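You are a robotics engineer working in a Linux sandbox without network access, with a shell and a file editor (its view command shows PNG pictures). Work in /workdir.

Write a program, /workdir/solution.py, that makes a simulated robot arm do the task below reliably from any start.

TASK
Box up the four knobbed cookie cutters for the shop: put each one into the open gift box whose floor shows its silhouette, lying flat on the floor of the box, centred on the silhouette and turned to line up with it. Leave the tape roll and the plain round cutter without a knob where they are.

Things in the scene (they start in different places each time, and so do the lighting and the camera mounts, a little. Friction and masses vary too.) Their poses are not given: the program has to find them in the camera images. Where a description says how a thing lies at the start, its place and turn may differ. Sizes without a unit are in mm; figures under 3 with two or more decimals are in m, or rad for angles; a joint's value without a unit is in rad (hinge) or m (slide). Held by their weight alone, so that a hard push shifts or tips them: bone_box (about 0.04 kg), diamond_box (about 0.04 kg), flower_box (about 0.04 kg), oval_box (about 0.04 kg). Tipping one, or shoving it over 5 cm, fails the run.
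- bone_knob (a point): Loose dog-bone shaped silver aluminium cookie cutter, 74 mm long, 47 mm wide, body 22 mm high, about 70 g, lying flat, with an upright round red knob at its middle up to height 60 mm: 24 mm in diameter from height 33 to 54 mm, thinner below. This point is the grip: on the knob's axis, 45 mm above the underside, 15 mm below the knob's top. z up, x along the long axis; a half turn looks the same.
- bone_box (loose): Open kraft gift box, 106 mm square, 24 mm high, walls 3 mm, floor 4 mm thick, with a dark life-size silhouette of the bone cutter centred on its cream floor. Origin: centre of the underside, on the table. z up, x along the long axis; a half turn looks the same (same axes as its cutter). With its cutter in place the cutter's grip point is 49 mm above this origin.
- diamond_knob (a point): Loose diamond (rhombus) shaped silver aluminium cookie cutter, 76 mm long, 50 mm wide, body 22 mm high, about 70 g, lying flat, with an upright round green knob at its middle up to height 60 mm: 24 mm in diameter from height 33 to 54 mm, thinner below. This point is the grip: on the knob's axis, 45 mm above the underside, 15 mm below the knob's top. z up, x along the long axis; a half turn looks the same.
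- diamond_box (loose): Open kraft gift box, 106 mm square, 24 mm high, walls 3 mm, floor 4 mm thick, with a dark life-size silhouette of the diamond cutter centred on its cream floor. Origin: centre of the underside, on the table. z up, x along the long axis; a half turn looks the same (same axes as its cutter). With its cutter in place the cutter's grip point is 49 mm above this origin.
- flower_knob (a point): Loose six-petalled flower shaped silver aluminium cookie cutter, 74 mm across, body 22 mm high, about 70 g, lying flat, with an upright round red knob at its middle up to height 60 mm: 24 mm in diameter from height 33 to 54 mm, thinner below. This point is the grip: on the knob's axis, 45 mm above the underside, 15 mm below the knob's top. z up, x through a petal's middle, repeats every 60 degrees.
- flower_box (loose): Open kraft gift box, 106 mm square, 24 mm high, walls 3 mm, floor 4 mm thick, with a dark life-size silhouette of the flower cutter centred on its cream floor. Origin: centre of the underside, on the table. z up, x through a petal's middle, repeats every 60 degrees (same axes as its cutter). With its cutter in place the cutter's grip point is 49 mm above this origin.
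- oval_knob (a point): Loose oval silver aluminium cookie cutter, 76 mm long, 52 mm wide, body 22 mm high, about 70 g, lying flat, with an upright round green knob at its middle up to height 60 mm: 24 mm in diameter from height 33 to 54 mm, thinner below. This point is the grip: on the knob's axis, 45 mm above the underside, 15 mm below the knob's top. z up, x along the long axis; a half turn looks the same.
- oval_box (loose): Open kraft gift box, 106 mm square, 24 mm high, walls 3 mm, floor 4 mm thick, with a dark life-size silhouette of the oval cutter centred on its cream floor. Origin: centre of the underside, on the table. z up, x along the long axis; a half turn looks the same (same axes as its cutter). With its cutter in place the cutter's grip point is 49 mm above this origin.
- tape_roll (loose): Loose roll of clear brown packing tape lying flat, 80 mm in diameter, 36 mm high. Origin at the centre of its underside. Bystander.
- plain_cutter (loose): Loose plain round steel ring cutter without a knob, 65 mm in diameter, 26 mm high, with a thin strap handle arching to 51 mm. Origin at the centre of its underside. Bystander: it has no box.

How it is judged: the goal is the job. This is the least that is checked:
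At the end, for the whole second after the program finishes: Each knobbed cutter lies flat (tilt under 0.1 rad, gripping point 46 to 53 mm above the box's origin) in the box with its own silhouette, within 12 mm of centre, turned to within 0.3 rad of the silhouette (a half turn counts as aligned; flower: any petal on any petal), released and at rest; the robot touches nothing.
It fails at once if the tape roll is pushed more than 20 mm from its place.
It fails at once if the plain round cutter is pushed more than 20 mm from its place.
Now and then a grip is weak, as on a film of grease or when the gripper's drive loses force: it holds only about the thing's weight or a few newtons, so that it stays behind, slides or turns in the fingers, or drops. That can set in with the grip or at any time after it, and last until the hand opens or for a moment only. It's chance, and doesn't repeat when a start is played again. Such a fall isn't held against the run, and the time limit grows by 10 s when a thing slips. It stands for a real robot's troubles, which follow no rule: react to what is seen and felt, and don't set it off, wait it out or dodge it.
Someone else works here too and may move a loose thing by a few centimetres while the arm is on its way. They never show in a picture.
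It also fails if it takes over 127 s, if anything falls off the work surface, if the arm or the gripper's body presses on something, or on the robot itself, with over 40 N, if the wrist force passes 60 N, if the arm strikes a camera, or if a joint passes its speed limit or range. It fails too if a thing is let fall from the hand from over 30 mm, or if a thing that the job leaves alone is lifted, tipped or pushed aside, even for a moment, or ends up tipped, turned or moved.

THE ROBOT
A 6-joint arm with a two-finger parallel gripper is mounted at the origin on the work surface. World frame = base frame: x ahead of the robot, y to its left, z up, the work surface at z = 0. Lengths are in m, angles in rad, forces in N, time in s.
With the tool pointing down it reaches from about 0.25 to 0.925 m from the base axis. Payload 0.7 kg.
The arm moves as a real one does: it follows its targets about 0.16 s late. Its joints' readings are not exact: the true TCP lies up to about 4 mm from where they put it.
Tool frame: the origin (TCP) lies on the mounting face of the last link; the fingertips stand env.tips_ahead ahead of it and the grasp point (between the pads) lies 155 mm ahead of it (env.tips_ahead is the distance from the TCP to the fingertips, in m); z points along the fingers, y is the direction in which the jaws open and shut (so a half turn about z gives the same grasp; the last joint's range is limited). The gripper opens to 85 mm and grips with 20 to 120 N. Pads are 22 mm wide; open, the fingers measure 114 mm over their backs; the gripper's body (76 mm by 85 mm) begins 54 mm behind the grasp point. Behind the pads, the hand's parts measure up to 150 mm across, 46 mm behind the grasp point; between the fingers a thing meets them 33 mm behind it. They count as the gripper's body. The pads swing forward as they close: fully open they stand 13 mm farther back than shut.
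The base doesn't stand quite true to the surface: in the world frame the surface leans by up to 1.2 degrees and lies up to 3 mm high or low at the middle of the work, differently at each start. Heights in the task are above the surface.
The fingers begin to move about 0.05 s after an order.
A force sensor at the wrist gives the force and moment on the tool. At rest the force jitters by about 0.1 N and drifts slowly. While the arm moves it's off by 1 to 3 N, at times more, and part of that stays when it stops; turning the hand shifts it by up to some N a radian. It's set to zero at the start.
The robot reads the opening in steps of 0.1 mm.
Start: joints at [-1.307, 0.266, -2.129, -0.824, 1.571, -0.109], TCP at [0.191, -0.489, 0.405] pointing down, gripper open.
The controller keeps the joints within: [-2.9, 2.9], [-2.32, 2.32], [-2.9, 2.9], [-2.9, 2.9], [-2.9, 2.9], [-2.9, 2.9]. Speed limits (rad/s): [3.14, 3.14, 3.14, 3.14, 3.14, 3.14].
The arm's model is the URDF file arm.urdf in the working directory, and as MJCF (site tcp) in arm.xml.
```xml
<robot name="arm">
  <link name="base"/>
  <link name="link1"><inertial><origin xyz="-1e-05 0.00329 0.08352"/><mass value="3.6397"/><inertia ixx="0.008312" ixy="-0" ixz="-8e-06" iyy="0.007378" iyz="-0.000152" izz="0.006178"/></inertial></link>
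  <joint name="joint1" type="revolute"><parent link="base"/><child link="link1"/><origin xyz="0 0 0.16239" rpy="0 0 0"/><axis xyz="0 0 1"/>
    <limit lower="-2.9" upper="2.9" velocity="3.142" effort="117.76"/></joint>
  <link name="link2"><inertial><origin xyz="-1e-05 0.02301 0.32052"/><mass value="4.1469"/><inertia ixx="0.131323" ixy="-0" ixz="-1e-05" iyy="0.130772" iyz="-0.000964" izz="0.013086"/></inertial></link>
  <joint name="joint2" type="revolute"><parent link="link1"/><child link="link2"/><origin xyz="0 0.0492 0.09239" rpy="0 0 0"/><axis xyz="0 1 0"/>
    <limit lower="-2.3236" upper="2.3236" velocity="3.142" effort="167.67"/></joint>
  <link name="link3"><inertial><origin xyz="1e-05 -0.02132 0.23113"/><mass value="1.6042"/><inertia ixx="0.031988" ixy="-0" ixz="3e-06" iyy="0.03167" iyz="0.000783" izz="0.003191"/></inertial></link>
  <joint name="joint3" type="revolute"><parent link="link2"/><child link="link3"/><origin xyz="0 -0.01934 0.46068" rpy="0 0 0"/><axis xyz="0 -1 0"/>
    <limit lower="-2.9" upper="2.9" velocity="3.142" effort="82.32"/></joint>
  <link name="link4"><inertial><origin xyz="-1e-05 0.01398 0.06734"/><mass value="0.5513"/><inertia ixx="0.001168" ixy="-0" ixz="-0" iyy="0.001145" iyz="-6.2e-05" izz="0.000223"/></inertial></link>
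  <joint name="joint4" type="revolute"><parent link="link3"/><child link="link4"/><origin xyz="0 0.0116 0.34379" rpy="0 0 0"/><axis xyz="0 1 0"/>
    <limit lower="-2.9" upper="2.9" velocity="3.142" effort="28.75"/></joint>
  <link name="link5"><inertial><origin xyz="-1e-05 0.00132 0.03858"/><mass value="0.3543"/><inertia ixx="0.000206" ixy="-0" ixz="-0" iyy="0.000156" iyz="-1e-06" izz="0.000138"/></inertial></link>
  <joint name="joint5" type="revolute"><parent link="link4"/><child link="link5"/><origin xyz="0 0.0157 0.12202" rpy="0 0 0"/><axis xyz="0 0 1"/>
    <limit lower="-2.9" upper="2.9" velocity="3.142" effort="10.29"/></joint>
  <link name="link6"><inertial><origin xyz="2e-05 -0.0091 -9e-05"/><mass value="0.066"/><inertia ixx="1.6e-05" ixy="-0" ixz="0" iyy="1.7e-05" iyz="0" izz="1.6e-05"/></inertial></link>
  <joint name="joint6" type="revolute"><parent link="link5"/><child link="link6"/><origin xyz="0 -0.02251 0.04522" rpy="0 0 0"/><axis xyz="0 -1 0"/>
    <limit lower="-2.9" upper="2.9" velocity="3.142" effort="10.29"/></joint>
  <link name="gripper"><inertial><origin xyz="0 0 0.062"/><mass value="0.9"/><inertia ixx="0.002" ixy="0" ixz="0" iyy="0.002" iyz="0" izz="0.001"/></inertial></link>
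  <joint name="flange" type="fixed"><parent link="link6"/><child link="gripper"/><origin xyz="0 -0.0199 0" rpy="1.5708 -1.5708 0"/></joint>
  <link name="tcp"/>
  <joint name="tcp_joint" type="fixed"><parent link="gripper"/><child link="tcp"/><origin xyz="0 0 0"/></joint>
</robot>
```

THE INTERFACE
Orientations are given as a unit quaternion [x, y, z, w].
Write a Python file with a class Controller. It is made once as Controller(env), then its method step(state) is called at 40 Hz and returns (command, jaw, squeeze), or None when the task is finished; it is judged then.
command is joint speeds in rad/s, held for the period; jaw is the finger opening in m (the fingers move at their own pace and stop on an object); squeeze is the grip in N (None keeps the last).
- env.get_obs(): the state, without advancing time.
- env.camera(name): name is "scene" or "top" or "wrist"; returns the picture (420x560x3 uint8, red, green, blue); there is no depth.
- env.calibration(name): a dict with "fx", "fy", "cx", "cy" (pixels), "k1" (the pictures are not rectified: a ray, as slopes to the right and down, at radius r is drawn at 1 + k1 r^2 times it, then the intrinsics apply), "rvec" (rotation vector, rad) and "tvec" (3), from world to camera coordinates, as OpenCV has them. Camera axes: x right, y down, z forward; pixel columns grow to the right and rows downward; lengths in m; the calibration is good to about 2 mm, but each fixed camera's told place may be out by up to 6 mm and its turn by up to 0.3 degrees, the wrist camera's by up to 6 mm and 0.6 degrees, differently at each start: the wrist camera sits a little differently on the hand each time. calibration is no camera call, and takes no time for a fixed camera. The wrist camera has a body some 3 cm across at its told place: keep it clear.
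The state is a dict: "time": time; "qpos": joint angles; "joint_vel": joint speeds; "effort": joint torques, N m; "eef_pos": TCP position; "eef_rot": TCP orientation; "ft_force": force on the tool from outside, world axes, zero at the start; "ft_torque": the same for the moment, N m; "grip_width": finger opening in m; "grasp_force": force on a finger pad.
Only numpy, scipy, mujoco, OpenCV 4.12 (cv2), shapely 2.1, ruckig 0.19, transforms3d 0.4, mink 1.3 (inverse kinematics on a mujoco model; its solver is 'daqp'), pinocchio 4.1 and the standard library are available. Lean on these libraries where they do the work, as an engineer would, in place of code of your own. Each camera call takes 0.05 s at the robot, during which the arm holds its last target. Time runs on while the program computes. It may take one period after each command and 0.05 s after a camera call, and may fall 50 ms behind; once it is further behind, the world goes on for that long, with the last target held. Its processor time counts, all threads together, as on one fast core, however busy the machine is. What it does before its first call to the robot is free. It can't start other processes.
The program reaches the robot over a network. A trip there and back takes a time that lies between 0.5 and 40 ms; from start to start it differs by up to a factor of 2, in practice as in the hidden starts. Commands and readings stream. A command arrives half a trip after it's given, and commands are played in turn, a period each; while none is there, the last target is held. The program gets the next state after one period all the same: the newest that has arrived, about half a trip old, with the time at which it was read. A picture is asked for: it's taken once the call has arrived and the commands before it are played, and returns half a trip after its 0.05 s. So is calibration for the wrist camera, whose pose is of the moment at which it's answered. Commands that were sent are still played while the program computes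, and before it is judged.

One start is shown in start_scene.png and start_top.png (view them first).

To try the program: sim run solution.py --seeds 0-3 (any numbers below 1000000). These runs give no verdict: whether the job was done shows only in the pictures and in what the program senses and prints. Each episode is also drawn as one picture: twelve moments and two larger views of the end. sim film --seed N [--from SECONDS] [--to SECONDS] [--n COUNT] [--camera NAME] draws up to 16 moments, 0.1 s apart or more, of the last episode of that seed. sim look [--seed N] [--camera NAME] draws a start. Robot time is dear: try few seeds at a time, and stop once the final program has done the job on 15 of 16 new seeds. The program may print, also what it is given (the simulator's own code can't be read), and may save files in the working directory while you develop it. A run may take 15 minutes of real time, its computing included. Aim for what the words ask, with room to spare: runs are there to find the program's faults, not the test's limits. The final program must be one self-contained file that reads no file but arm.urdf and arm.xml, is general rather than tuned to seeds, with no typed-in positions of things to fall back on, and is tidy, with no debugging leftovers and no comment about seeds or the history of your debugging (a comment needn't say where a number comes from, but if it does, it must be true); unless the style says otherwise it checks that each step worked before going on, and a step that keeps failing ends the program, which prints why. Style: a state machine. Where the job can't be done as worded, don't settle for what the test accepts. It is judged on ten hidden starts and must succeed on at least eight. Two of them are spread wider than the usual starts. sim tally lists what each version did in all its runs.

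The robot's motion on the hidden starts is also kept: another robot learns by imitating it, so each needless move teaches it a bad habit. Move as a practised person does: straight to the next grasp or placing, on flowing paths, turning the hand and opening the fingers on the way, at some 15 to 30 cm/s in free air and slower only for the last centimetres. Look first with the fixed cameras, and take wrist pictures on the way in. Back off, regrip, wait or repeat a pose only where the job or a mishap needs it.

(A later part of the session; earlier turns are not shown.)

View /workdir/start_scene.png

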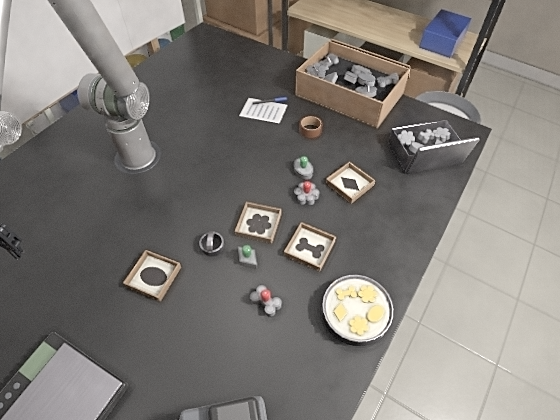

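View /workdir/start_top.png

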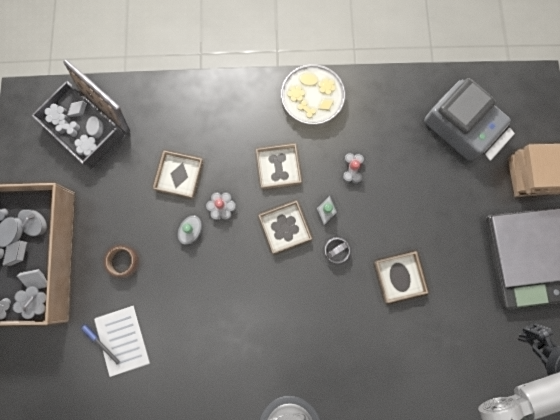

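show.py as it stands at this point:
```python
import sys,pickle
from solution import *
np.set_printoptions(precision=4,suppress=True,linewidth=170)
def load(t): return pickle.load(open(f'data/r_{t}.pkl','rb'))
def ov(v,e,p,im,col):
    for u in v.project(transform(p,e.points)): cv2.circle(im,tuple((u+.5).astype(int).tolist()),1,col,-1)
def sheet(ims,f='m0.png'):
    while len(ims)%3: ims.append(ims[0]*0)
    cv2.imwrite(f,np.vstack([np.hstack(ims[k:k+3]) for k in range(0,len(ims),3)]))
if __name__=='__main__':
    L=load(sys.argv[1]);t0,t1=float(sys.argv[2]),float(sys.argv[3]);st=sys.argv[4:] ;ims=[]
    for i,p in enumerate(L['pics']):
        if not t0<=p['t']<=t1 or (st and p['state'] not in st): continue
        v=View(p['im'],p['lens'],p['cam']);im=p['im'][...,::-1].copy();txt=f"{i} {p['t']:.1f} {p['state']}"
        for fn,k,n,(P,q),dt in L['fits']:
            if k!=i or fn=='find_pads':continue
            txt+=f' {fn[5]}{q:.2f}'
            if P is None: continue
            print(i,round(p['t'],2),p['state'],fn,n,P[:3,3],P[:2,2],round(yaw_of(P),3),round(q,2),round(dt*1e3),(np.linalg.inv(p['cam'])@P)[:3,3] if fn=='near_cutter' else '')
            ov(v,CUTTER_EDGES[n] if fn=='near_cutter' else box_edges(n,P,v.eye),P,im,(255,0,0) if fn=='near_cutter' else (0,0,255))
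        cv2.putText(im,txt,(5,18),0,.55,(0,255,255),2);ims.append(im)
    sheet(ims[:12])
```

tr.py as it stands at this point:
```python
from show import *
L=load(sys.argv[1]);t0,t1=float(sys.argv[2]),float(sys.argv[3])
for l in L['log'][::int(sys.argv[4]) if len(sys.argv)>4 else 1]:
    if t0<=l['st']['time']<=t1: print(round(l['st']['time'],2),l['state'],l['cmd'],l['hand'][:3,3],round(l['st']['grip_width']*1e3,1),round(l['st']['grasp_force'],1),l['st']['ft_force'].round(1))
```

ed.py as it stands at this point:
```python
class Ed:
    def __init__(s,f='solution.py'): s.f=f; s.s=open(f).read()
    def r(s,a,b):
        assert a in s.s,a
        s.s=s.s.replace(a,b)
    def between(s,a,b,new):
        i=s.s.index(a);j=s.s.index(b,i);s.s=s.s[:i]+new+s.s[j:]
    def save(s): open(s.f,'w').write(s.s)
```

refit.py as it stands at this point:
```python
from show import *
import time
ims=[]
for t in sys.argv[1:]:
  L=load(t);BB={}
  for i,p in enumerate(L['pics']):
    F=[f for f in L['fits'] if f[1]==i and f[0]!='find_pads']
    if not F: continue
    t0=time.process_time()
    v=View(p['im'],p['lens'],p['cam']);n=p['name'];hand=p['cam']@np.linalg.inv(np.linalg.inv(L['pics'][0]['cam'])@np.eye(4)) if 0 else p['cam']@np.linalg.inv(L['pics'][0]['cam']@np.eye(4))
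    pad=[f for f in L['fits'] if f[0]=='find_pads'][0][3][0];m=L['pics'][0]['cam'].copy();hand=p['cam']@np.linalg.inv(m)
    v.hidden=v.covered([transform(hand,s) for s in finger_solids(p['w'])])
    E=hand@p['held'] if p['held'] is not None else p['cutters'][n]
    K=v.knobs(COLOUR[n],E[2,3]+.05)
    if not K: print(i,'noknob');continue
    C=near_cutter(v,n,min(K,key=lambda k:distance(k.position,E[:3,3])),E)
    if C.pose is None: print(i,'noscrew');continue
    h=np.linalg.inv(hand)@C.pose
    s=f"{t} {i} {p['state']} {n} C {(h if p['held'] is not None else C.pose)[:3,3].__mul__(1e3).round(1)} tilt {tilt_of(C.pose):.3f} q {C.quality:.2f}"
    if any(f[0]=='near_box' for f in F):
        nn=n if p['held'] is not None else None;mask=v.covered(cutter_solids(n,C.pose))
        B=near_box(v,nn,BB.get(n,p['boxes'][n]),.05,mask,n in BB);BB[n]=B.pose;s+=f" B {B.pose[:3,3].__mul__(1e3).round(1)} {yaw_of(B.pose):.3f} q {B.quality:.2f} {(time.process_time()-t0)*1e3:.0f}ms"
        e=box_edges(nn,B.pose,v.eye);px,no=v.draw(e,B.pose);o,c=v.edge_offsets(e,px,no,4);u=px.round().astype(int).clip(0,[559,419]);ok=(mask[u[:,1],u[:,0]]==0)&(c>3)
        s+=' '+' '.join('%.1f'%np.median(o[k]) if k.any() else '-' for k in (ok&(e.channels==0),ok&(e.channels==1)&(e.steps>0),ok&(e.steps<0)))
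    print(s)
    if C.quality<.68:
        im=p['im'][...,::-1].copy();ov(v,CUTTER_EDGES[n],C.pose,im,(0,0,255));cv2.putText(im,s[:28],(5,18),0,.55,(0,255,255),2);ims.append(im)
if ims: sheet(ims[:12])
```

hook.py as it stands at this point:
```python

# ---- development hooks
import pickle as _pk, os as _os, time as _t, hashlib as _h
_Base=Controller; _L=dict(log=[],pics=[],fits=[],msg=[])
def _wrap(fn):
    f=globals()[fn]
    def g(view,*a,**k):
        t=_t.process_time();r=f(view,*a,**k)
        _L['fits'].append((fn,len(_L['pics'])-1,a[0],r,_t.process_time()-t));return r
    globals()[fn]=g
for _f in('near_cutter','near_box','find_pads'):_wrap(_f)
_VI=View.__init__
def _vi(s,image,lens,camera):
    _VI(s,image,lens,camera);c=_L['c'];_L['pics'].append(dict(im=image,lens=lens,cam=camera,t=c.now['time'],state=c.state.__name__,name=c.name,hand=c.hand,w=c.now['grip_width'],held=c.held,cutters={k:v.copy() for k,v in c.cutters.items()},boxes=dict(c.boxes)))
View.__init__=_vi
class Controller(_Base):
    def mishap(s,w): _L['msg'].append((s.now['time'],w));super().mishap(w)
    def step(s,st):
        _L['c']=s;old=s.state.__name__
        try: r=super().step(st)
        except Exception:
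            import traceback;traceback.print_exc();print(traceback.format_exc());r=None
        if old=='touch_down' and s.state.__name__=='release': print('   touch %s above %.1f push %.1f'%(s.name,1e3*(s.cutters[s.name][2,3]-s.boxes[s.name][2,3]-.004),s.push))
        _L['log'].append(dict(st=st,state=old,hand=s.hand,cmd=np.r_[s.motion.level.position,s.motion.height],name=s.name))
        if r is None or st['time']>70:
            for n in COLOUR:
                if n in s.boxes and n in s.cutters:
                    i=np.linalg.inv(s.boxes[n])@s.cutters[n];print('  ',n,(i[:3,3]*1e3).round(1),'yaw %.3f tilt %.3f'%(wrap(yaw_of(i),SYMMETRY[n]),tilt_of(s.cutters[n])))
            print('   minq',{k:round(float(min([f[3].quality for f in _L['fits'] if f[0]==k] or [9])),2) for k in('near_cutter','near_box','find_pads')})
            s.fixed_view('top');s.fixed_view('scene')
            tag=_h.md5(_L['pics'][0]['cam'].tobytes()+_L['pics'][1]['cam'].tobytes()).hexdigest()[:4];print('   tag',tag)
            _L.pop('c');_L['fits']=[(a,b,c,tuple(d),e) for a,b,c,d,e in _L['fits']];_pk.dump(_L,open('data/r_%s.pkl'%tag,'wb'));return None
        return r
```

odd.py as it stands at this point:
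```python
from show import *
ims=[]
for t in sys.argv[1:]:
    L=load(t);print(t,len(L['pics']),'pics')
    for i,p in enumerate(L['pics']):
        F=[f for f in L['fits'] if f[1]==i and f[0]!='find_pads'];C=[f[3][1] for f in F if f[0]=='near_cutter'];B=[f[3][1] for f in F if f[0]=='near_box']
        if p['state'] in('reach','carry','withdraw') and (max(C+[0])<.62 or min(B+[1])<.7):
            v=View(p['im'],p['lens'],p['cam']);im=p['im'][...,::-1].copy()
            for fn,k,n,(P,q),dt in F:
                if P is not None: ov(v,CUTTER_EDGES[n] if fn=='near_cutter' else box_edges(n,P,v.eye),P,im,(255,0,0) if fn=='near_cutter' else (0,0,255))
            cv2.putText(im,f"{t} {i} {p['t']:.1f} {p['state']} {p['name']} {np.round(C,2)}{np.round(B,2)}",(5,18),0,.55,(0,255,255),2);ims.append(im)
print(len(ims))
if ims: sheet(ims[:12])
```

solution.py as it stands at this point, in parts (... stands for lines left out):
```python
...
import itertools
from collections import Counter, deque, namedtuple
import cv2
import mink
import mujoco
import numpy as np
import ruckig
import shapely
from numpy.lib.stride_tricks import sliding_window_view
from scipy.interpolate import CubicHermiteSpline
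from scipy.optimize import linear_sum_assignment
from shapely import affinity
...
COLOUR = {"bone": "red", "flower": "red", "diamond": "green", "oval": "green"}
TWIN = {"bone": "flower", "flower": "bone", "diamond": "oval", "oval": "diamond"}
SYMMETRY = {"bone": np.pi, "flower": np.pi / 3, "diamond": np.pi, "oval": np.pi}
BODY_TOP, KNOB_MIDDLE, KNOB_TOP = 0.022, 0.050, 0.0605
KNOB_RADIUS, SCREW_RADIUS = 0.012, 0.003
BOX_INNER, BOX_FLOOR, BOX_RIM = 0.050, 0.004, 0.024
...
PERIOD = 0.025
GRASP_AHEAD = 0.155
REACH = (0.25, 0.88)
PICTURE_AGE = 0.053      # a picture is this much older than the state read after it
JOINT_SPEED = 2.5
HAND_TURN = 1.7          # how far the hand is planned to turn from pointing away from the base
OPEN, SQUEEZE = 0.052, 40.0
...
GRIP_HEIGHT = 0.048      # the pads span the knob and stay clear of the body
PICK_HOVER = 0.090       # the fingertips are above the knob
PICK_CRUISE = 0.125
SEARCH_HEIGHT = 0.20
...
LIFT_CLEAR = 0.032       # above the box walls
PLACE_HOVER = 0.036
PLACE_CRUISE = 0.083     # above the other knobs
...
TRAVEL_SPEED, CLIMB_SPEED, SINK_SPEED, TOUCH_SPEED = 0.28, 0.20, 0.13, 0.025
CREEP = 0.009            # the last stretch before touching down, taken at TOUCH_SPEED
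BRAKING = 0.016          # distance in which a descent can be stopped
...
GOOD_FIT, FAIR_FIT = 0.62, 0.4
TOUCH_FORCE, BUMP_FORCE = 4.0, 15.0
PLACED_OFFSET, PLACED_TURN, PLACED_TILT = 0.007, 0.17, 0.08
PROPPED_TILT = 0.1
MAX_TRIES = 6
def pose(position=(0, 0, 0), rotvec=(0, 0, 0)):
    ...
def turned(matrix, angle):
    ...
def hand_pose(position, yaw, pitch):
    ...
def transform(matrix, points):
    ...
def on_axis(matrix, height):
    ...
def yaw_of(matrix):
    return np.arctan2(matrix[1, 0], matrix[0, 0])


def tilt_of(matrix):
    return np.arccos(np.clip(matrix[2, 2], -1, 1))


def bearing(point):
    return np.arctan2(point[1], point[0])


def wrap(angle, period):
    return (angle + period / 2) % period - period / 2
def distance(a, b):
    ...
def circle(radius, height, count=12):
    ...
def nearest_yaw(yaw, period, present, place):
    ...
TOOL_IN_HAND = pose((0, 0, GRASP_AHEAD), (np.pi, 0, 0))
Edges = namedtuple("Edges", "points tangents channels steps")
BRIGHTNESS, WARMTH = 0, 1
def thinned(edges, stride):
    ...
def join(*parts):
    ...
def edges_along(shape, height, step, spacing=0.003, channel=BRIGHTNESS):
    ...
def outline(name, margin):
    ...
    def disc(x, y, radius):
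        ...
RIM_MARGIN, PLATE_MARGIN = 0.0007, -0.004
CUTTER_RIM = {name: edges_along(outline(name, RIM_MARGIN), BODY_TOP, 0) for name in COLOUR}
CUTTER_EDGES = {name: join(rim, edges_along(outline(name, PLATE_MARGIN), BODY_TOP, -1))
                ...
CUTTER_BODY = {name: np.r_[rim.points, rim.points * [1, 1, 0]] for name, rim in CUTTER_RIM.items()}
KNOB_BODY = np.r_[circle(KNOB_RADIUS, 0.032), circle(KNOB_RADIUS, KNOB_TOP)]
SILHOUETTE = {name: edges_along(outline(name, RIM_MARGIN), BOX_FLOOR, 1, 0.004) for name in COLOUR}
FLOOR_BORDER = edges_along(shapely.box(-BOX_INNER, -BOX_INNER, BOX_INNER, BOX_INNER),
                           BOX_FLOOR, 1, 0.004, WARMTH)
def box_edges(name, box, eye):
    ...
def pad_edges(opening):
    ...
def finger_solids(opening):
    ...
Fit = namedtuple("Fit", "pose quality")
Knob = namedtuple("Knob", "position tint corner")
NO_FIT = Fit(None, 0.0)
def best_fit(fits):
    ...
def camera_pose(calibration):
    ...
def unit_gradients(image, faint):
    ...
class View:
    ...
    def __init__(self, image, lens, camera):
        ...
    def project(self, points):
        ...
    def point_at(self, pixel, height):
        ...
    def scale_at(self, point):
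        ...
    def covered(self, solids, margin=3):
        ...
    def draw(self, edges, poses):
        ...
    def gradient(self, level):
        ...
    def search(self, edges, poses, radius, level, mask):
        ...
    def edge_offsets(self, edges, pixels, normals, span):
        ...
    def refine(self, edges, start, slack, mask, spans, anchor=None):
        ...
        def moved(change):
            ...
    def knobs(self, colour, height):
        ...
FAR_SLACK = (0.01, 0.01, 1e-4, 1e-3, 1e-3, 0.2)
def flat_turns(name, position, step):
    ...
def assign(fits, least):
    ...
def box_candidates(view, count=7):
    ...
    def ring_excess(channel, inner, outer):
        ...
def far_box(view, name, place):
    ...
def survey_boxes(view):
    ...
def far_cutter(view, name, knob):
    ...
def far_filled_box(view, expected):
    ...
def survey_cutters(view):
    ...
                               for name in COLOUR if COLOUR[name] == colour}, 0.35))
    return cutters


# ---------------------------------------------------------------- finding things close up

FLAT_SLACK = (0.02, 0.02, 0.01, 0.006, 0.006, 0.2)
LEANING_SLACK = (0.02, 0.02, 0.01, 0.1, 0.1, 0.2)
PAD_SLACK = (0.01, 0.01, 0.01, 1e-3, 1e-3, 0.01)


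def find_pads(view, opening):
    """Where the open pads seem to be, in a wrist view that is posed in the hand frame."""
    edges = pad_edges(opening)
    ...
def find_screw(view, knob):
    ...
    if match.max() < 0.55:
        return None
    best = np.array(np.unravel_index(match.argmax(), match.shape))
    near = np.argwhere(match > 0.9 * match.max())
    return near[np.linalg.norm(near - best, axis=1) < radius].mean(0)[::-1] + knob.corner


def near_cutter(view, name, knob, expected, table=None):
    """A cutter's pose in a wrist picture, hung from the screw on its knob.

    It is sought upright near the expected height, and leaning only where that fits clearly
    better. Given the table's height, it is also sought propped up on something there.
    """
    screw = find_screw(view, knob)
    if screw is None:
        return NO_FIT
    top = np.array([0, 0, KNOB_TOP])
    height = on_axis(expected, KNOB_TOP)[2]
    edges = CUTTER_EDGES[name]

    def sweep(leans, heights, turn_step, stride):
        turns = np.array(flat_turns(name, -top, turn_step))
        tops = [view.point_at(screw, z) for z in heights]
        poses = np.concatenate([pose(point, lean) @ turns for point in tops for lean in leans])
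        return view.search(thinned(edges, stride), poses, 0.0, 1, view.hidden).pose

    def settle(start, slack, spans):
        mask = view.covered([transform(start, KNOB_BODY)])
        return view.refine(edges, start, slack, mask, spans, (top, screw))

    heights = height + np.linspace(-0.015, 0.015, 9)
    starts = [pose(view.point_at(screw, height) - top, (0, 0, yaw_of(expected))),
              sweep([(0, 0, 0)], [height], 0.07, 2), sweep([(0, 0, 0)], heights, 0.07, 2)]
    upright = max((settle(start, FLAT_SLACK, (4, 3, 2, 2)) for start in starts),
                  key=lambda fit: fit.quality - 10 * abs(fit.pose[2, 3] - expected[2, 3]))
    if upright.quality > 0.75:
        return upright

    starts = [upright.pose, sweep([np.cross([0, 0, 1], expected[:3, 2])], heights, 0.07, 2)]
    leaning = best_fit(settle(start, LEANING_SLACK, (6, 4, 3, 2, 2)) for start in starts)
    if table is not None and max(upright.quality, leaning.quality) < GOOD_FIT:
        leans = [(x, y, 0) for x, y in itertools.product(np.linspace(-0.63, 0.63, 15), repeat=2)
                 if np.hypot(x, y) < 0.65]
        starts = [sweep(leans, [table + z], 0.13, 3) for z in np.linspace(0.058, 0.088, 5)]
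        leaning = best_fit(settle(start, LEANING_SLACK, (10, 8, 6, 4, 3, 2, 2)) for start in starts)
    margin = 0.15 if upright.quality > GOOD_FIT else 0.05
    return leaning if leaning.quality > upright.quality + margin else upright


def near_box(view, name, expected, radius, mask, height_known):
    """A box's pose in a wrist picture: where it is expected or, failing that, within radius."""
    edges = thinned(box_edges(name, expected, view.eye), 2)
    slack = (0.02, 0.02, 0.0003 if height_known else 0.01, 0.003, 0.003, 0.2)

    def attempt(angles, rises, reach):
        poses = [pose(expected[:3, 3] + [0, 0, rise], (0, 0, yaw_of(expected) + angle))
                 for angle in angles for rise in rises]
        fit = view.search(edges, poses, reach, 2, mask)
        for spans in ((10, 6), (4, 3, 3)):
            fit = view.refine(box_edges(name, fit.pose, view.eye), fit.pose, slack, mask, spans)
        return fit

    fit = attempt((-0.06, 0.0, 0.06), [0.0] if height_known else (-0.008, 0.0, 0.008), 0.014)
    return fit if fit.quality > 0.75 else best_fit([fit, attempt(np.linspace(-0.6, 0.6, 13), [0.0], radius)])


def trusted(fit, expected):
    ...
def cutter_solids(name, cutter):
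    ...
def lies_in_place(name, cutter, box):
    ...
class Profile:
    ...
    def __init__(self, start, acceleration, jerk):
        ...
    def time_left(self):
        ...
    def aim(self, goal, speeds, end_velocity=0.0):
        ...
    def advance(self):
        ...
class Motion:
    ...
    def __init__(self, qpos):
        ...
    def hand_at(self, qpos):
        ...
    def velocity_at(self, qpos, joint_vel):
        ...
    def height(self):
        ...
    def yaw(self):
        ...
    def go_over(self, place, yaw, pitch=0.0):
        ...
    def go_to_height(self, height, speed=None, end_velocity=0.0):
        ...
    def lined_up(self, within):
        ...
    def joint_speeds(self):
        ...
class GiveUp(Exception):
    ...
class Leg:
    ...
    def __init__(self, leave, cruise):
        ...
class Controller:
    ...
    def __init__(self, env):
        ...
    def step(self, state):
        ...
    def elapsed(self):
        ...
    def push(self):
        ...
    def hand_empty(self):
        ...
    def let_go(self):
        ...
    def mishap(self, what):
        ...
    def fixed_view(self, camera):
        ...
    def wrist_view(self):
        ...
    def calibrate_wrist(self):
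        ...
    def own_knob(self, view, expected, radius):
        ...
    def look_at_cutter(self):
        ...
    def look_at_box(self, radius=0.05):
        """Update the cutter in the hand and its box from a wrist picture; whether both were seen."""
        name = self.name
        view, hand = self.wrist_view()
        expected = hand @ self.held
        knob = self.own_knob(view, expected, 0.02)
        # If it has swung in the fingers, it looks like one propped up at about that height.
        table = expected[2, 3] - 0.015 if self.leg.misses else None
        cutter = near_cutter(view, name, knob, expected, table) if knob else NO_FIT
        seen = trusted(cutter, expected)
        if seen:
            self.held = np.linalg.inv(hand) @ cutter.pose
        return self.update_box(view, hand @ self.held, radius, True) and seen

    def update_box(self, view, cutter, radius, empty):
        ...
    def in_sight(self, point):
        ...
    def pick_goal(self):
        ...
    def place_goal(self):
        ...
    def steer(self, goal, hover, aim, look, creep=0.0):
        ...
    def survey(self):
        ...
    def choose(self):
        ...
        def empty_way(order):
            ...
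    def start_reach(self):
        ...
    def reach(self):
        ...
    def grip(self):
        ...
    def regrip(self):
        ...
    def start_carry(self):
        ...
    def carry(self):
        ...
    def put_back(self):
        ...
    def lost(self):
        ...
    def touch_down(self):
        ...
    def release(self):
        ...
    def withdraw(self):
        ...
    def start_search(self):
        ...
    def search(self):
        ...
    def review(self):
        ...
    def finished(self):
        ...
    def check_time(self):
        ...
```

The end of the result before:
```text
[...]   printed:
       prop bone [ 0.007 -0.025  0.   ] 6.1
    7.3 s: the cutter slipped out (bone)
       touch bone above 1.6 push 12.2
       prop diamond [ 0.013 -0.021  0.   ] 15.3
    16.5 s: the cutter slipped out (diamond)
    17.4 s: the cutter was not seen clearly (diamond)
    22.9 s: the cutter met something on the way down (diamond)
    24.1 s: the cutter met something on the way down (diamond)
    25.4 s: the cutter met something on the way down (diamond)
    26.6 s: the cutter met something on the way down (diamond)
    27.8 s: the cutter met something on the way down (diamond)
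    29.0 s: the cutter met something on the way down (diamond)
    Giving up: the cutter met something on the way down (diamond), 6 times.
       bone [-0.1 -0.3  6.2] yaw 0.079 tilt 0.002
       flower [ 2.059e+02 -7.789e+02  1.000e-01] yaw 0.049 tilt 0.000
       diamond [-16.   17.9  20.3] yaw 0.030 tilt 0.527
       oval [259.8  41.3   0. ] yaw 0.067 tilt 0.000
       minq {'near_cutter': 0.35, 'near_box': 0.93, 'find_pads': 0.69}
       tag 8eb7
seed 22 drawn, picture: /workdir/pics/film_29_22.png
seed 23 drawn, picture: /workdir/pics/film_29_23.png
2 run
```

```bash
cd /workdir; python3 show.py 8eb7 16 24; python3 tr.py 8eb7 19.5 23.5 3
```

View /workdir/m0.png

```text
14 16.91 reach near_cutter diamond [0.6771 0.2697 0.023 ] [-0.5601 -0.0968] 0.747 0.58 298 [-0.0253  0.0084  0.1908]
15 17.44 reach near_cutter diamond [0.635  0.2557 0.0128] [0.1012 0.1597] 2.934 0.57 272 [0.0174 0.0159 0.2508]
17 18.82 reach near_cutter diamond [0.6424 0.2465 0.0193] [-0.1611  0.4625] 2.959 0.89 300 [ 0.0272 -0.0717  0.2939]
17 18.82 reach near_box None [ 0.6282  0.2664 -0.0032] [-0.0026  0.0011] 2.937 1.0 4 
18 20.12 reach near_cutter diamond [0.6427 0.2475 0.018 ] [-0.1716  0.4725] 2.961 0.95 52 [0.0125 0.0274 0.2587]
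18 20.12 reach near_box None [ 0.6295  0.2679 -0.0034] [-0.      0.0003] 2.939 1.0 8 
19 21.47 carry near_cutter diamond [0.6436 0.2505 0.0424] [-0.1563  0.4042] 2.959 0.84 52 [0.0148 0.0246 0.1775]
19 21.47 carry near_box diamond [ 0.6299  0.2671 -0.0034] [-0.0004  0.0002] 2.937 1.0 8 
20 22.51 carry near_cutter diamond [0.634  0.2692 0.0672] [-0.0079 -0.0039] 2.928 0.73 48 [0.0141 0.0261 0.171 ]
20 22.51 carry near_box diamond [ 0.6296  0.2671 -0.0026] [ 0.0017 -0.0004] 2.937 1.0 8 
21 23.45 carry near_cutter diamond [0.6272 0.2657 0.026 ] [0.0069 0.0024] 2.937 0.77 32 [0.0157 0.0284 0.18  ]
21 23.45 carry near_box diamond [ 0.6301  0.267  -0.0023] [0.0023 0.0016] 2.937 1.0 8 
22 23.68 carry near_cutter diamond [0.6261 0.2667 0.0518] [0.0073 0.0025] 2.936 0.79 24 [0.0159 0.0284 0.18  ]
22 23.68 carry near_box diamond [ 0.6298  0.2671 -0.0023] [0.0014 0.0005] 2.936 1.0 8 
19.53 reach [ 0.6182  0.2812 -0.9535 -0.2267  0.1388] [0.6136 0.2844 0.1668] 52.0 0.0 [0.4 0.4 0.4]
19.61 reach [ 0.6204  0.2795 -0.9987 -0.2867  0.1353] [0.6159 0.2826 0.1569] 52.0 0.0 [ 0.2 -0.3  2. ]
19.68 reach [ 0.6227  0.2779 -1.044  -0.3461  0.1351] [0.6178 0.2809 0.1477] 52.0 0.0 [-0.2  0.7 -0.1]
19.76 reach [ 0.6249  0.2762 -1.0892 -0.4005  0.1351] [0.6188 0.2789 0.1408] 52.0 0.0 [ 0.5  1.1 -1.1]
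19.83 reach [ 0.6272  0.2745 -1.1345 -0.4446  0.1351] [0.6193 0.2767 0.1368] 52.0 0.0 [-1.9 -0.4 -0.8]
19.91 reach [ 0.6294  0.2728 -1.1787 -0.4774  0.1328] [0.6215 0.2753 0.1361] 52.0 0.0 [-0.2  0.9  1.2]
19.98 reach [ 0.6316  0.2712 -1.2141 -0.499   0.1249] [0.6238 0.274  0.136 ] 52.0 0.0 [0.6 0.6 0.8]
20.06 reach [ 0.6338  0.2695 -1.2316 -0.5094  0.1151] [0.6264 0.2727 0.1348] 52.0 0.0 [-1.9  0.9 -1. ]
20.2 reach [ 0.6347  0.2688 -1.2341 -0.5118  0.1054] [0.6303 0.2701 0.1246] 52.0 0.0 [-1.2  0.3  1.3]
20.27 reach [ 0.6346  0.2691 -1.2313 -0.5121  0.0956] [0.6318 0.2692 0.1191] 52.0 0.0 [-0.8  0.1  0.6]
20.35 reach [ 0.6346  0.2694 -1.2284 -0.5164  0.0859] [0.6328 0.2689 0.1112] 52.0 0.0 [ 0.1 -1.2  0.1]
20.43 reach [ 0.6345  0.2698 -1.2254 -0.5232  0.0761] [0.6337 0.2688 0.1017] 52.0 0.0 [ 0.5 -0.2  1.3]
20.5 reach [ 0.6345  0.2701 -1.2227 -0.5266  0.0666] [0.6343 0.2686 0.0916] 52.0 0.0 [0.4 0.2 1.4]
20.57 reach [ 0.6344  0.2702 -1.2224 -0.5267  0.0605] [0.6345 0.2689 0.0815] 52.0 0.0 [0.  0.6 0.1]
20.65 reach [ 0.6344  0.2702 -1.2224 -0.5267  0.0595] [0.6343 0.2695 0.0716] 52.0 0.0 [-0.1 -0.1  0.4]
20.73 grip [ 0.6344  0.2702 -1.2224 -0.5267  0.0595] [0.6338 0.2696 0.0638] 52.0 0.0 [-0.7  1.1 -0.9]
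20.8 grip [ 0.6344  0.2702 -1.2224 -0.5267  0.0595] [0.6338 0.2698 0.0602] 48.5 0.0 [-0.   0.8 -0.3]
20.88 grip [ 0.6344  0.2702 -1.2224 -0.5267  0.0595] [0.6344 0.2701 0.0599] 37.5 0.0 [-0.   0.3  0.5]
20.95 grip [ 0.6344  0.2702 -1.2224 -0.5267  0.0595] [0.6348 0.2703 0.0602] 26.2 0.0 [-0.   0.2  0.4]
21.02 carry [ 0.6344  0.2702 -1.2224 -0.5267  0.0596] [0.6349 0.2704 0.0603] 22.1 40.0 [-0.6  0.5  1.3]
21.1 carry [ 0.6344  0.2702 -1.2224 -0.5267  0.0618] [0.6349 0.2704 0.0603] 22.1 40.0 [-0.4  0.2  1.4]
21.18 carry [ 0.6344  0.2702 -1.2224 -0.5267  0.0708] [0.6349 0.2705 0.0603] 22.1 40.0 [-0.5  0.3  1.4]
21.25 carry [ 0.6344  0.2702 -1.2224 -0.5267  0.0838] [0.6349 0.2704 0.0604] 22.1 39.9 [ 0.4  0.5 -0.6]
21.32 carry [ 0.6344  0.2702 -1.2224 -0.5267  0.095 ] [0.634  0.27   0.0638] 22.1 39.8 [-0.2 -0.9 -1.4]
21.4 carry [ 0.6344  0.2702 -1.2223 -0.5264  0.0996] [0.6341 0.27   0.0743] 22.1 39.8 [ 0.1 -0.4 -1.7]
21.59 carry [ 0.6339  0.2702 -1.2204 -0.5219  0.1   ] [0.6354 0.2707 0.0986] 22.1 39.8 [-0.5 -0.1 -0.1]
21.67 carry [ 0.6333  0.2702 -1.2182 -0.5075  0.1   ] [0.6351 0.2706 0.1   ] 22.1 39.8 [-0.  -0.3 -0.7]
21.74 carry [ 0.6326  0.2703 -1.216  -0.4818  0.1   ] [0.635  0.2711 0.1006] 22.1 39.8 [-0.3  0.1 -0.4]
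21.82 carry [ 0.632   0.2703 -1.2138 -0.445   0.1   ] [0.6343 0.273  0.1009] 22.1 39.8 [ 1.   0.3 -1.5]
21.89 carry [ 0.6314  0.2703 -1.2116 -0.3969  0.1   ] [0.633  0.2749 0.101 ] 22.1 39.8 [ 0.1 -0.3 -0.5]
21.97 carry [ 0.6307  0.2704 -1.2094 -0.34    0.1   ] [0.6319 0.2753 0.1008] 22.1 39.8 [-0.6 -0.3 -0.9]
22.04 carry [ 0.6301  0.2704 -1.2072 -0.2801  0.1   ] [0.6312 0.2754 0.1007] 22.1 39.8 [-0.4  0.4 -0.6]
22.12 carry [ 0.6295  0.2704 -1.205  -0.2219  0.1   ] [0.6306 0.2753 0.1007] 22.1 39.8 [-0.3 -0.7 -0.7]
22.19 carry [ 0.6289  0.2704 -1.2028 -0.1713  0.1   ] [0.6301 0.2751 0.1008] 22.1 39.8 [-1.   0.4 -0.4]
22.27 carry [ 0.6282  0.2705 -1.2006 -0.1317  0.0997] [0.6296 0.2749 0.1009] 22.1 39.8 [ 0.2  0.9 -1. ]
22.34 carry [ 0.6276  0.2705 -1.1984 -0.1034  0.0956] [0.6291 0.2746 0.1011] 22.1 39.8 [ 0.9  0.6 -0.5]
22.42 carry [ 0.627   0.2705 -1.1963 -0.0864  0.0865] [0.6288 0.2744 0.101 ] 22.1 39.8 [ 0.6  1.3 -0.6]
22.56 carry [ 0.6265  0.2707 -1.1946 -0.0806  0.0768] [0.6291 0.2745 0.0982] 22.1 39.8 [-0.7  0.4  0.2]
22.63 carry [ 0.6261  0.271  -1.1932 -0.086   0.067 ] [0.6286 0.2741 0.0935] 22.1 39.8 [-0.3  0.8 -0.1]
22.71 carry [ 0.6257  0.2713 -1.1917 -0.1007  0.0573] [0.6282 0.2736 0.0857] 22.1 39.8 [ 0.4  0.9 -0.6]
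22.78 carry [ 0.6254  0.2715 -1.1903 -0.1187  0.0484] [0.6274 0.273  0.0753] 22.1 39.8 [-1.1  0.9 -0.1]
22.86 carry [ 0.625   0.2718 -1.1888 -0.1338  0.0443] [0.6272 0.271  0.0643] 22.1 39.8 [ 0.2  0.3 -1.5]
22.93 carry [ 0.6246  0.2721 -1.1874 -0.1406  0.0424] [0.6295 0.2683 0.057 ] 22.1 44.0 [-5.  -6.2 35.6]
23.01 carry [ 0.6244  0.2722 -1.1866 -0.1414  0.0428] [0.6318 0.2682 0.0558] 22.1 48.0 [-21.7 -11.5  58.3]
23.08 carry [ 0.6244  0.2722 -1.1866 -0.1414  0.0501] [0.6327 0.2689 0.0557] 22.1 48.2 [-16.5 -11.2  57.2]
23.16 carry [ 0.6244  0.2722 -1.1866 -0.1414  0.0636] [0.6328 0.2692 0.0557] 22.1 46.9 [-7.2 -7.5 44.1]
23.23 carry [ 0.6244  0.2722 -1.1866 -0.1414  0.0786] [0.6322 0.2694 0.0561] 22.1 43.5 [ 7.3  1.9 19.1]
23.31 carry [ 0.6244  0.2722 -1.1866 -0.1414  0.092 ] [0.6277 0.2688 0.0576] 22.1 41.7 [ 1.5  0.1 -1.6]
23.38 carry [ 0.6244  0.2722 -1.1866 -0.1414  0.0989] [0.6252 0.2681 0.0655] 22.1 41.6 [ 0.8  1.2 -1.4]
```

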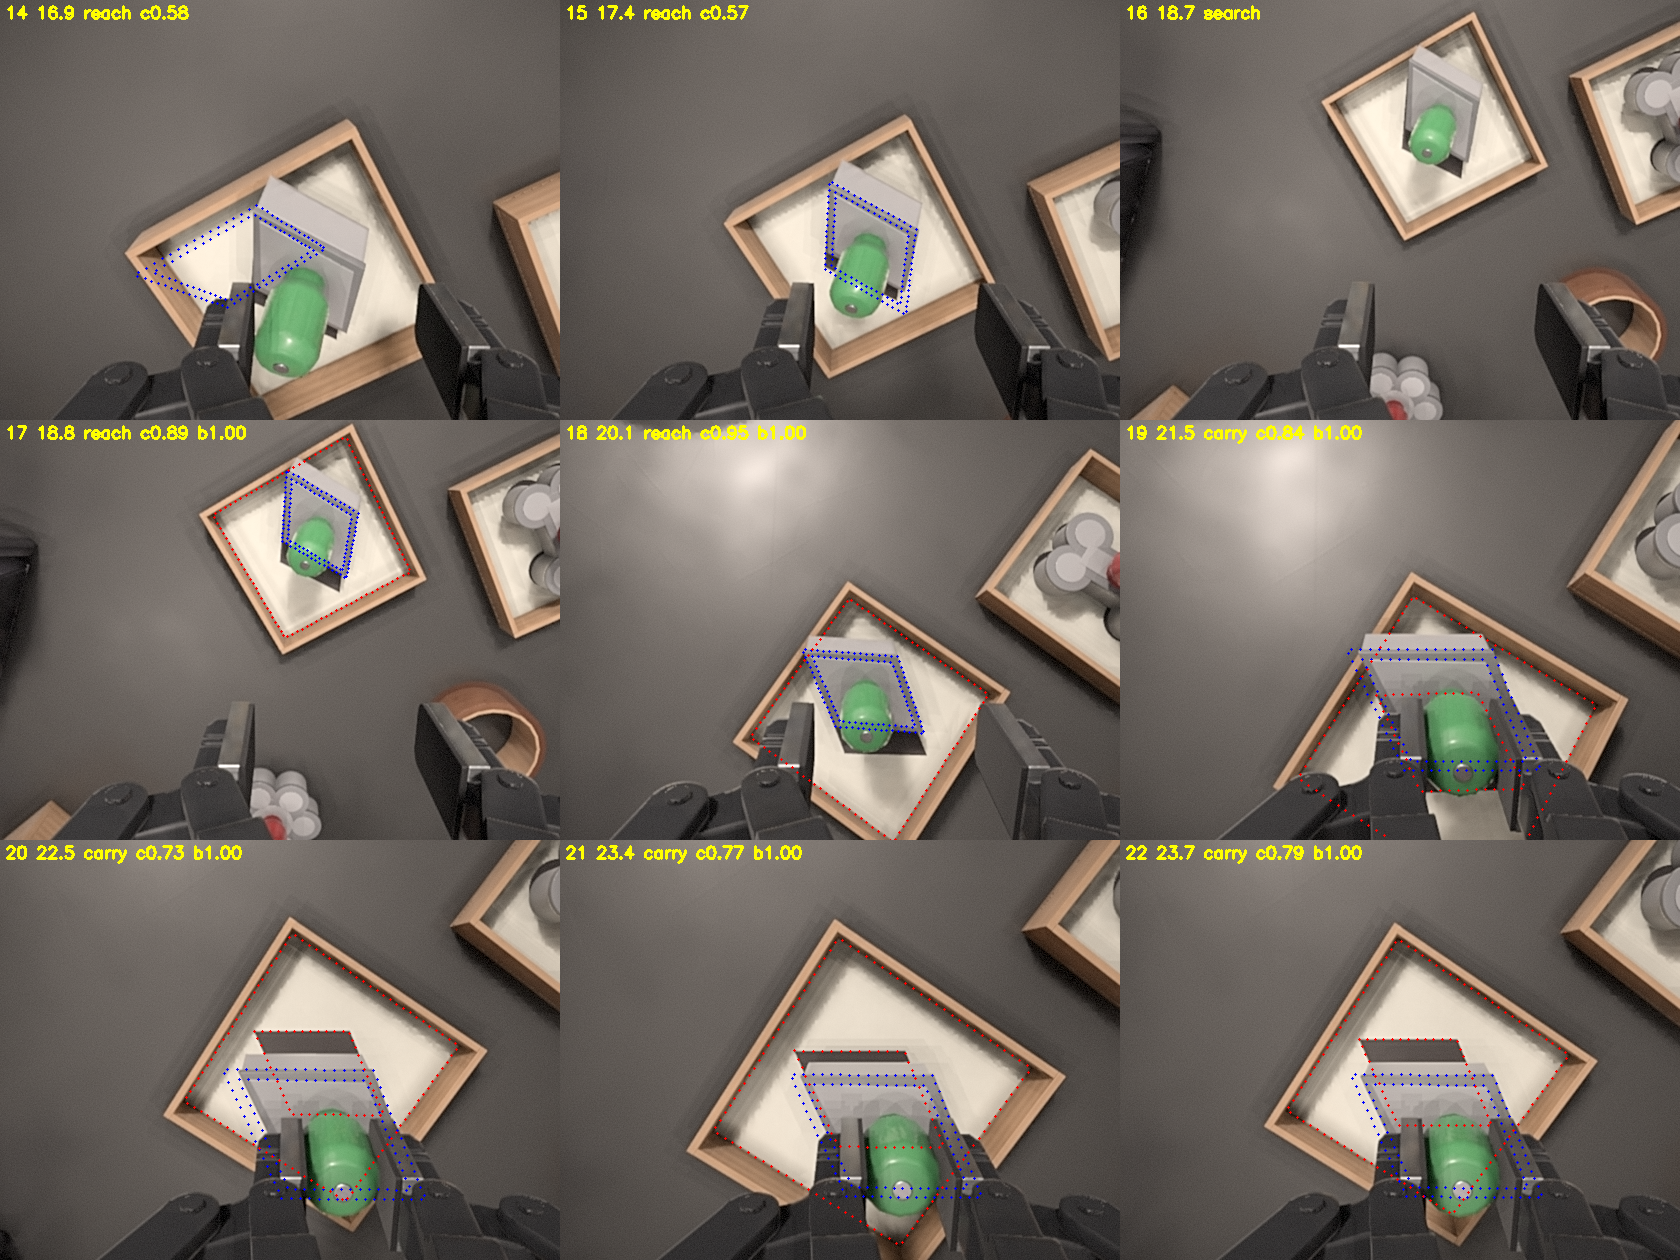

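```bash
cd /workdir; python3 - <<'E'
from ed import *
e=Ed()
e.between("def near_cutter","def near_box",'''class CutterFinder:
    """Fits a cutter's edges to a wrist picture, hung from the pixel of the screw on its knob."""

    TOP = np.array([0, 0, KNOB_TOP])
    UPRIGHT = np.zeros(3)

    def __init__(self, view, name, screw):
        self.view, self.name, self.screw = view, name, screw

    def sweep(self, leans, heights, turn_step=0.07, stride=2):
        """The best pose of all turns, with these leans and these heights of the screw."""
        turns = np.array(flat_turns(self.name, -self.TOP, turn_step))
        tops = [self.view.point_at(self.screw, height) for height in heights]
        poses = np.concatenate([pose(top, lean) @ turns for top in tops for lean in leans])
        return self.view.search(thinned(CUTTER_EDGES[self.name], stride), poses, 0.0, 1, self.view.hidden).pose

    def settle(self, start, slack, spans=(4, 3, 2, 2)):
        mask = self.view.covered([transform(start, KNOB_BODY)])
        return self.view.refine(CUTTER_EDGES[self.name], start, slack, mask, spans, (self.TOP, self.screw))

    def shifted(self, expected, height):
        """The expected pose moved so that its screw is where it is seen, at this height."""
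        return pose(self.view.point_at(self.screw, height) - on_axis(expected, KNOB_TOP)) @ expected

    def standing(self, expected):
        """Upright near the expected height, or leaning a little if that fits clearly better."""
        height = on_axis(expected, KNOB_TOP)[2]
        heights = height + np.linspace(-0.015, 0.015, 9)
        starts = [self.shifted(pose(expected[:3, 3], (0, 0, yaw_of(expected))), height),
                  self.sweep([self.UPRIGHT], [height]), self.sweep([self.UPRIGHT], heights)]
        upright = max((self.settle(start, FLAT_SLACK) for start in starts),
                      key=lambda fit: fit.quality - 10 * abs(fit.pose[2, 3] - expected[2, 3]))
        if upright.quality > 0.75:
            return upright
        starts = [upright.pose, self.sweep([lean_of(expected)], heights)]
        leaning = best_fit(self.settle(start, LEANING_SLACK, (6, 4, 3, 2, 2)) for start in starts)
        return leaning if leaning.quality > upright.quality + 0.1 else upright

    def leaning(self, heights):
        """At any lean that a box wall can give it. This search is slow."""
        leans = [(x, y, 0) for x, y in itertools.product(np.linspace(-0.63, 0.63, 15), repeat=2)
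                 if np.hypot(x, y) < 0.65]
        starts = [self.sweep(leans, [height], 0.13, 3) for height in heights]
        return best_fit(self.settle(start, LEANING_SLACK, (10, 8, 6, 4, 3, 2, 2)) for start in starts)

    def gripped(self, expected):
        """Between the pads, where it can only have slid down, turned or swung.

        Too little of it shows there to tell its distance, so the screw's pixel gives the slide.
        """
        tops = np.array([on_axis(expected, KNOB_TOP - slide) for slide in np.arange(0, 0.025, 0.001)])
        height = tops[np.linalg.norm(self.view.project(tops) - self.screw, axis=1).argmin(), 2]
        unturned = self.settle(self.shifted(expected, height), GRIPPED_SLACK)
        if unturned.quality > GOOD_FIT:
            return unturned
        fit = best_fit([unturned, self.settle(self.sweep([lean_of(expected)], [height]), GRIPPED_SLACK)])
        if fit.quality > FAIR_FIT + 0.1:
            return fit
        swung = self.leaning([height])
        return swung if swung.quality > GOOD_FIT and abs(on_axis(swung.pose, KNOB_TOP)[2] - height) < 0.005 else fit


def near_cutter(view, name, knob, expected, table=None):
    """A loose cutter's pose; given the table's height, it may also be propped up on something."""
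    screw = find_screw(view, knob)
    if screw is None:
        return NO_FIT
    finder = CutterFinder(view, name, screw)
    fit = finder.standing(expected)
    if table is not None and fit.quality < GOOD_FIT:
        fit = best_fit([fit, finder.leaning(table + np.linspace(0.058, 0.088, 5))])
    return fit


def held_cutter(view, name, knob, expected):
    screw = find_screw(view, knob)
    return NO_FIT if screw is None else CutterFinder(view, name, screw).gripped(expected)


''')
e.r("LEANING_SLACK = (","GRIPPED_SLACK = (0.02, 0.02, 0.0002, 0.004, 0.004, 0.2)\nLEANING_SLACK = (")
e.r('''def bearing(point)''','''def lean_of(matrix):
    """About the rotation vector that tips the vertical onto the pose's z axis."""
    return np.cross([0, 0, 1], matrix[:3, 2])


def bearing(point)''')
e.between("        # If it has swung in","        seen = trusted","        cutter = held_cutter(view, name, knob, expected) if knob else NO_FIT\n")
e.r("4.0, 15.0","4.0, 11.0")
e.save()
e=Ed('refit.py');e.r("C=near_cutter(v,n","C=(near_cutter if p['held'] is None else held_cutter)(v,n");e.r("C.quality<.68","C.quality<.6")
e.r("    E=hand@p['held'] if","    if p['held'] is not None: p['held']=HH if HH is not None else p['held']\n    else: HH=None\n    E=hand@p['held'] if")
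e.r("    h=np.linalg.inv(hand)@C.pose","    h=np.linalg.inv(hand)@C.pose;HH=h if p['held'] is not None else None\n    if HH is not None: print('HELD',t,i,n,((h-p['held'])[:3,3]*1e3).round(1),round(wrap(yaw_of(h)-yaw_of(p['held']),SYMMETRY[n]),2),round(tilt_of(h),3),round(C.quality,2))")
e.r("BB={}","BB={};HH=None");e.save()
e=Ed('hook.py');e.r("('near_cutter','near_box','find_pads')","('near_cutter','held_cutter','near_box','find_pads')");e.save()
for f in('show.py','odd.py'):
    e=Ed(f);e.s=e.s.replace("fn=='near_cutter'","fn.endswith('cutter')").replace("f[0]=='near_cutter'","f[0].endswith('cutter')");e.save()
E
python3 refit.py 8eb7 c4c1 d8da 660e c875 809f 25af 9727 f9b4 3c14 8a36 635f fa24 b562 d9a4 > rf.txt; grep -c HELD rf.txt; grep HELD rf.txt | sort -k1,1 | awk '{print $NF,$0}' | sort -n | head -14; echo; grep HELD rf.txt | grep 8eb7 | head -8; python3 - <<'E'
import re,numpy as np
A=np.array([[float(x) for x in re.findall(r'-?\d+\.\d*',l[l.index('['):])] for l in open('/workdir/rf.txt') if l.startswith('HELD')]);print(A.mean(0),A.std(0),A.min(0),A.max(0),sep='\n')
E
```

```text
137
0.37 HELD 8eb7 21 diamond [ 0.   0.2 -1. ] 0.0 0.004 0.37
0.37 HELD 8eb7 22 diamond [-0.1 -0.  -0. ] 0.02 0.005 0.37
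0.7 HELD 8eb7 4 bone [ 0.5 -0.9  0. ] 0.0 0.02 0.7
0.71 HELD 809f 18 bone [-0.5 -0.2 -2.1] 0.0 0.014 0.71
0.71 HELD 8a36 14 diamond [ 0.1 -0.8 -0. ] 0.0 0.018 0.71
0.71 HELD f9b4 4 diamond [0.  0.1 0. ] 0.0 0.011 0.71
0.73 HELD 8a36 15 diamond [-0.1  0.1 -0. ] 0.0 0.017 0.73
0.73 HELD 9727 4 diamond [-0.1  0.1  0. ] -0.01 0.016 0.73
0.73 HELD c875 9 diamond [ 0.1 -0.1  0.1] 0.01 0.009 0.73
0.74 HELD c875 18 oval [ 0.2  0.7 -0.8] 0.0 0.017 0.74
0.76 HELD 3c14 19 diamond [ 0. -0.  0.] -0.0 0.008 0.76
0.76 HELD 8eb7 5 bone [-0.1  0.3 -0.1] -0.0 0.015 0.76
0.77 HELD 3c14 5 bone [-0.2 -0.   0. ] -0.0 0.017 0.77
0.77 HELD 809f 15 diamond [0.1 0.1 0.1] 0.0 0.007 0.77

HELD 8eb7 4 bone [ 0.5 -0.9  0. ] 0.0 0.02 0.7
HELD 8eb7 5 bone [-0.1  0.3 -0.1] -0.0 0.015 0.76
HELD 8eb7 8 bone [ 0.8 -0.4 -0.8] 0.01 0.004 0.85
HELD 8eb7 12 diamond [ 0.1 -0.4 -1. ] 0.0 0.004 0.8
HELD 8eb7 13 diamond [0.3 0.2 0.1] -0.02 0.004 0.84
HELD 8eb7 19 diamond [ 0.1  0.2 -1.1] -0.0 0.0 0.86
HELD 8eb7 20 diamond [-0.3 -0.  -0. ] -0.01 0.002 0.85
HELD 8eb7 21 diamond [ 0.   0.2 -1. ] 0.0 0.004 0.37
[-0.09854015 -0.04890511 -0.54671533  0.0019708   0.01606569  0.87116788]
[0.44916555 0.33245751 0.92854577 0.01551262 0.01803614 0.09435192]
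[-3.9  -1.7  -5.9  -0.02  0.    0.37]
[0.8   0.9   1.    0.14  0.086 1.   ]
```

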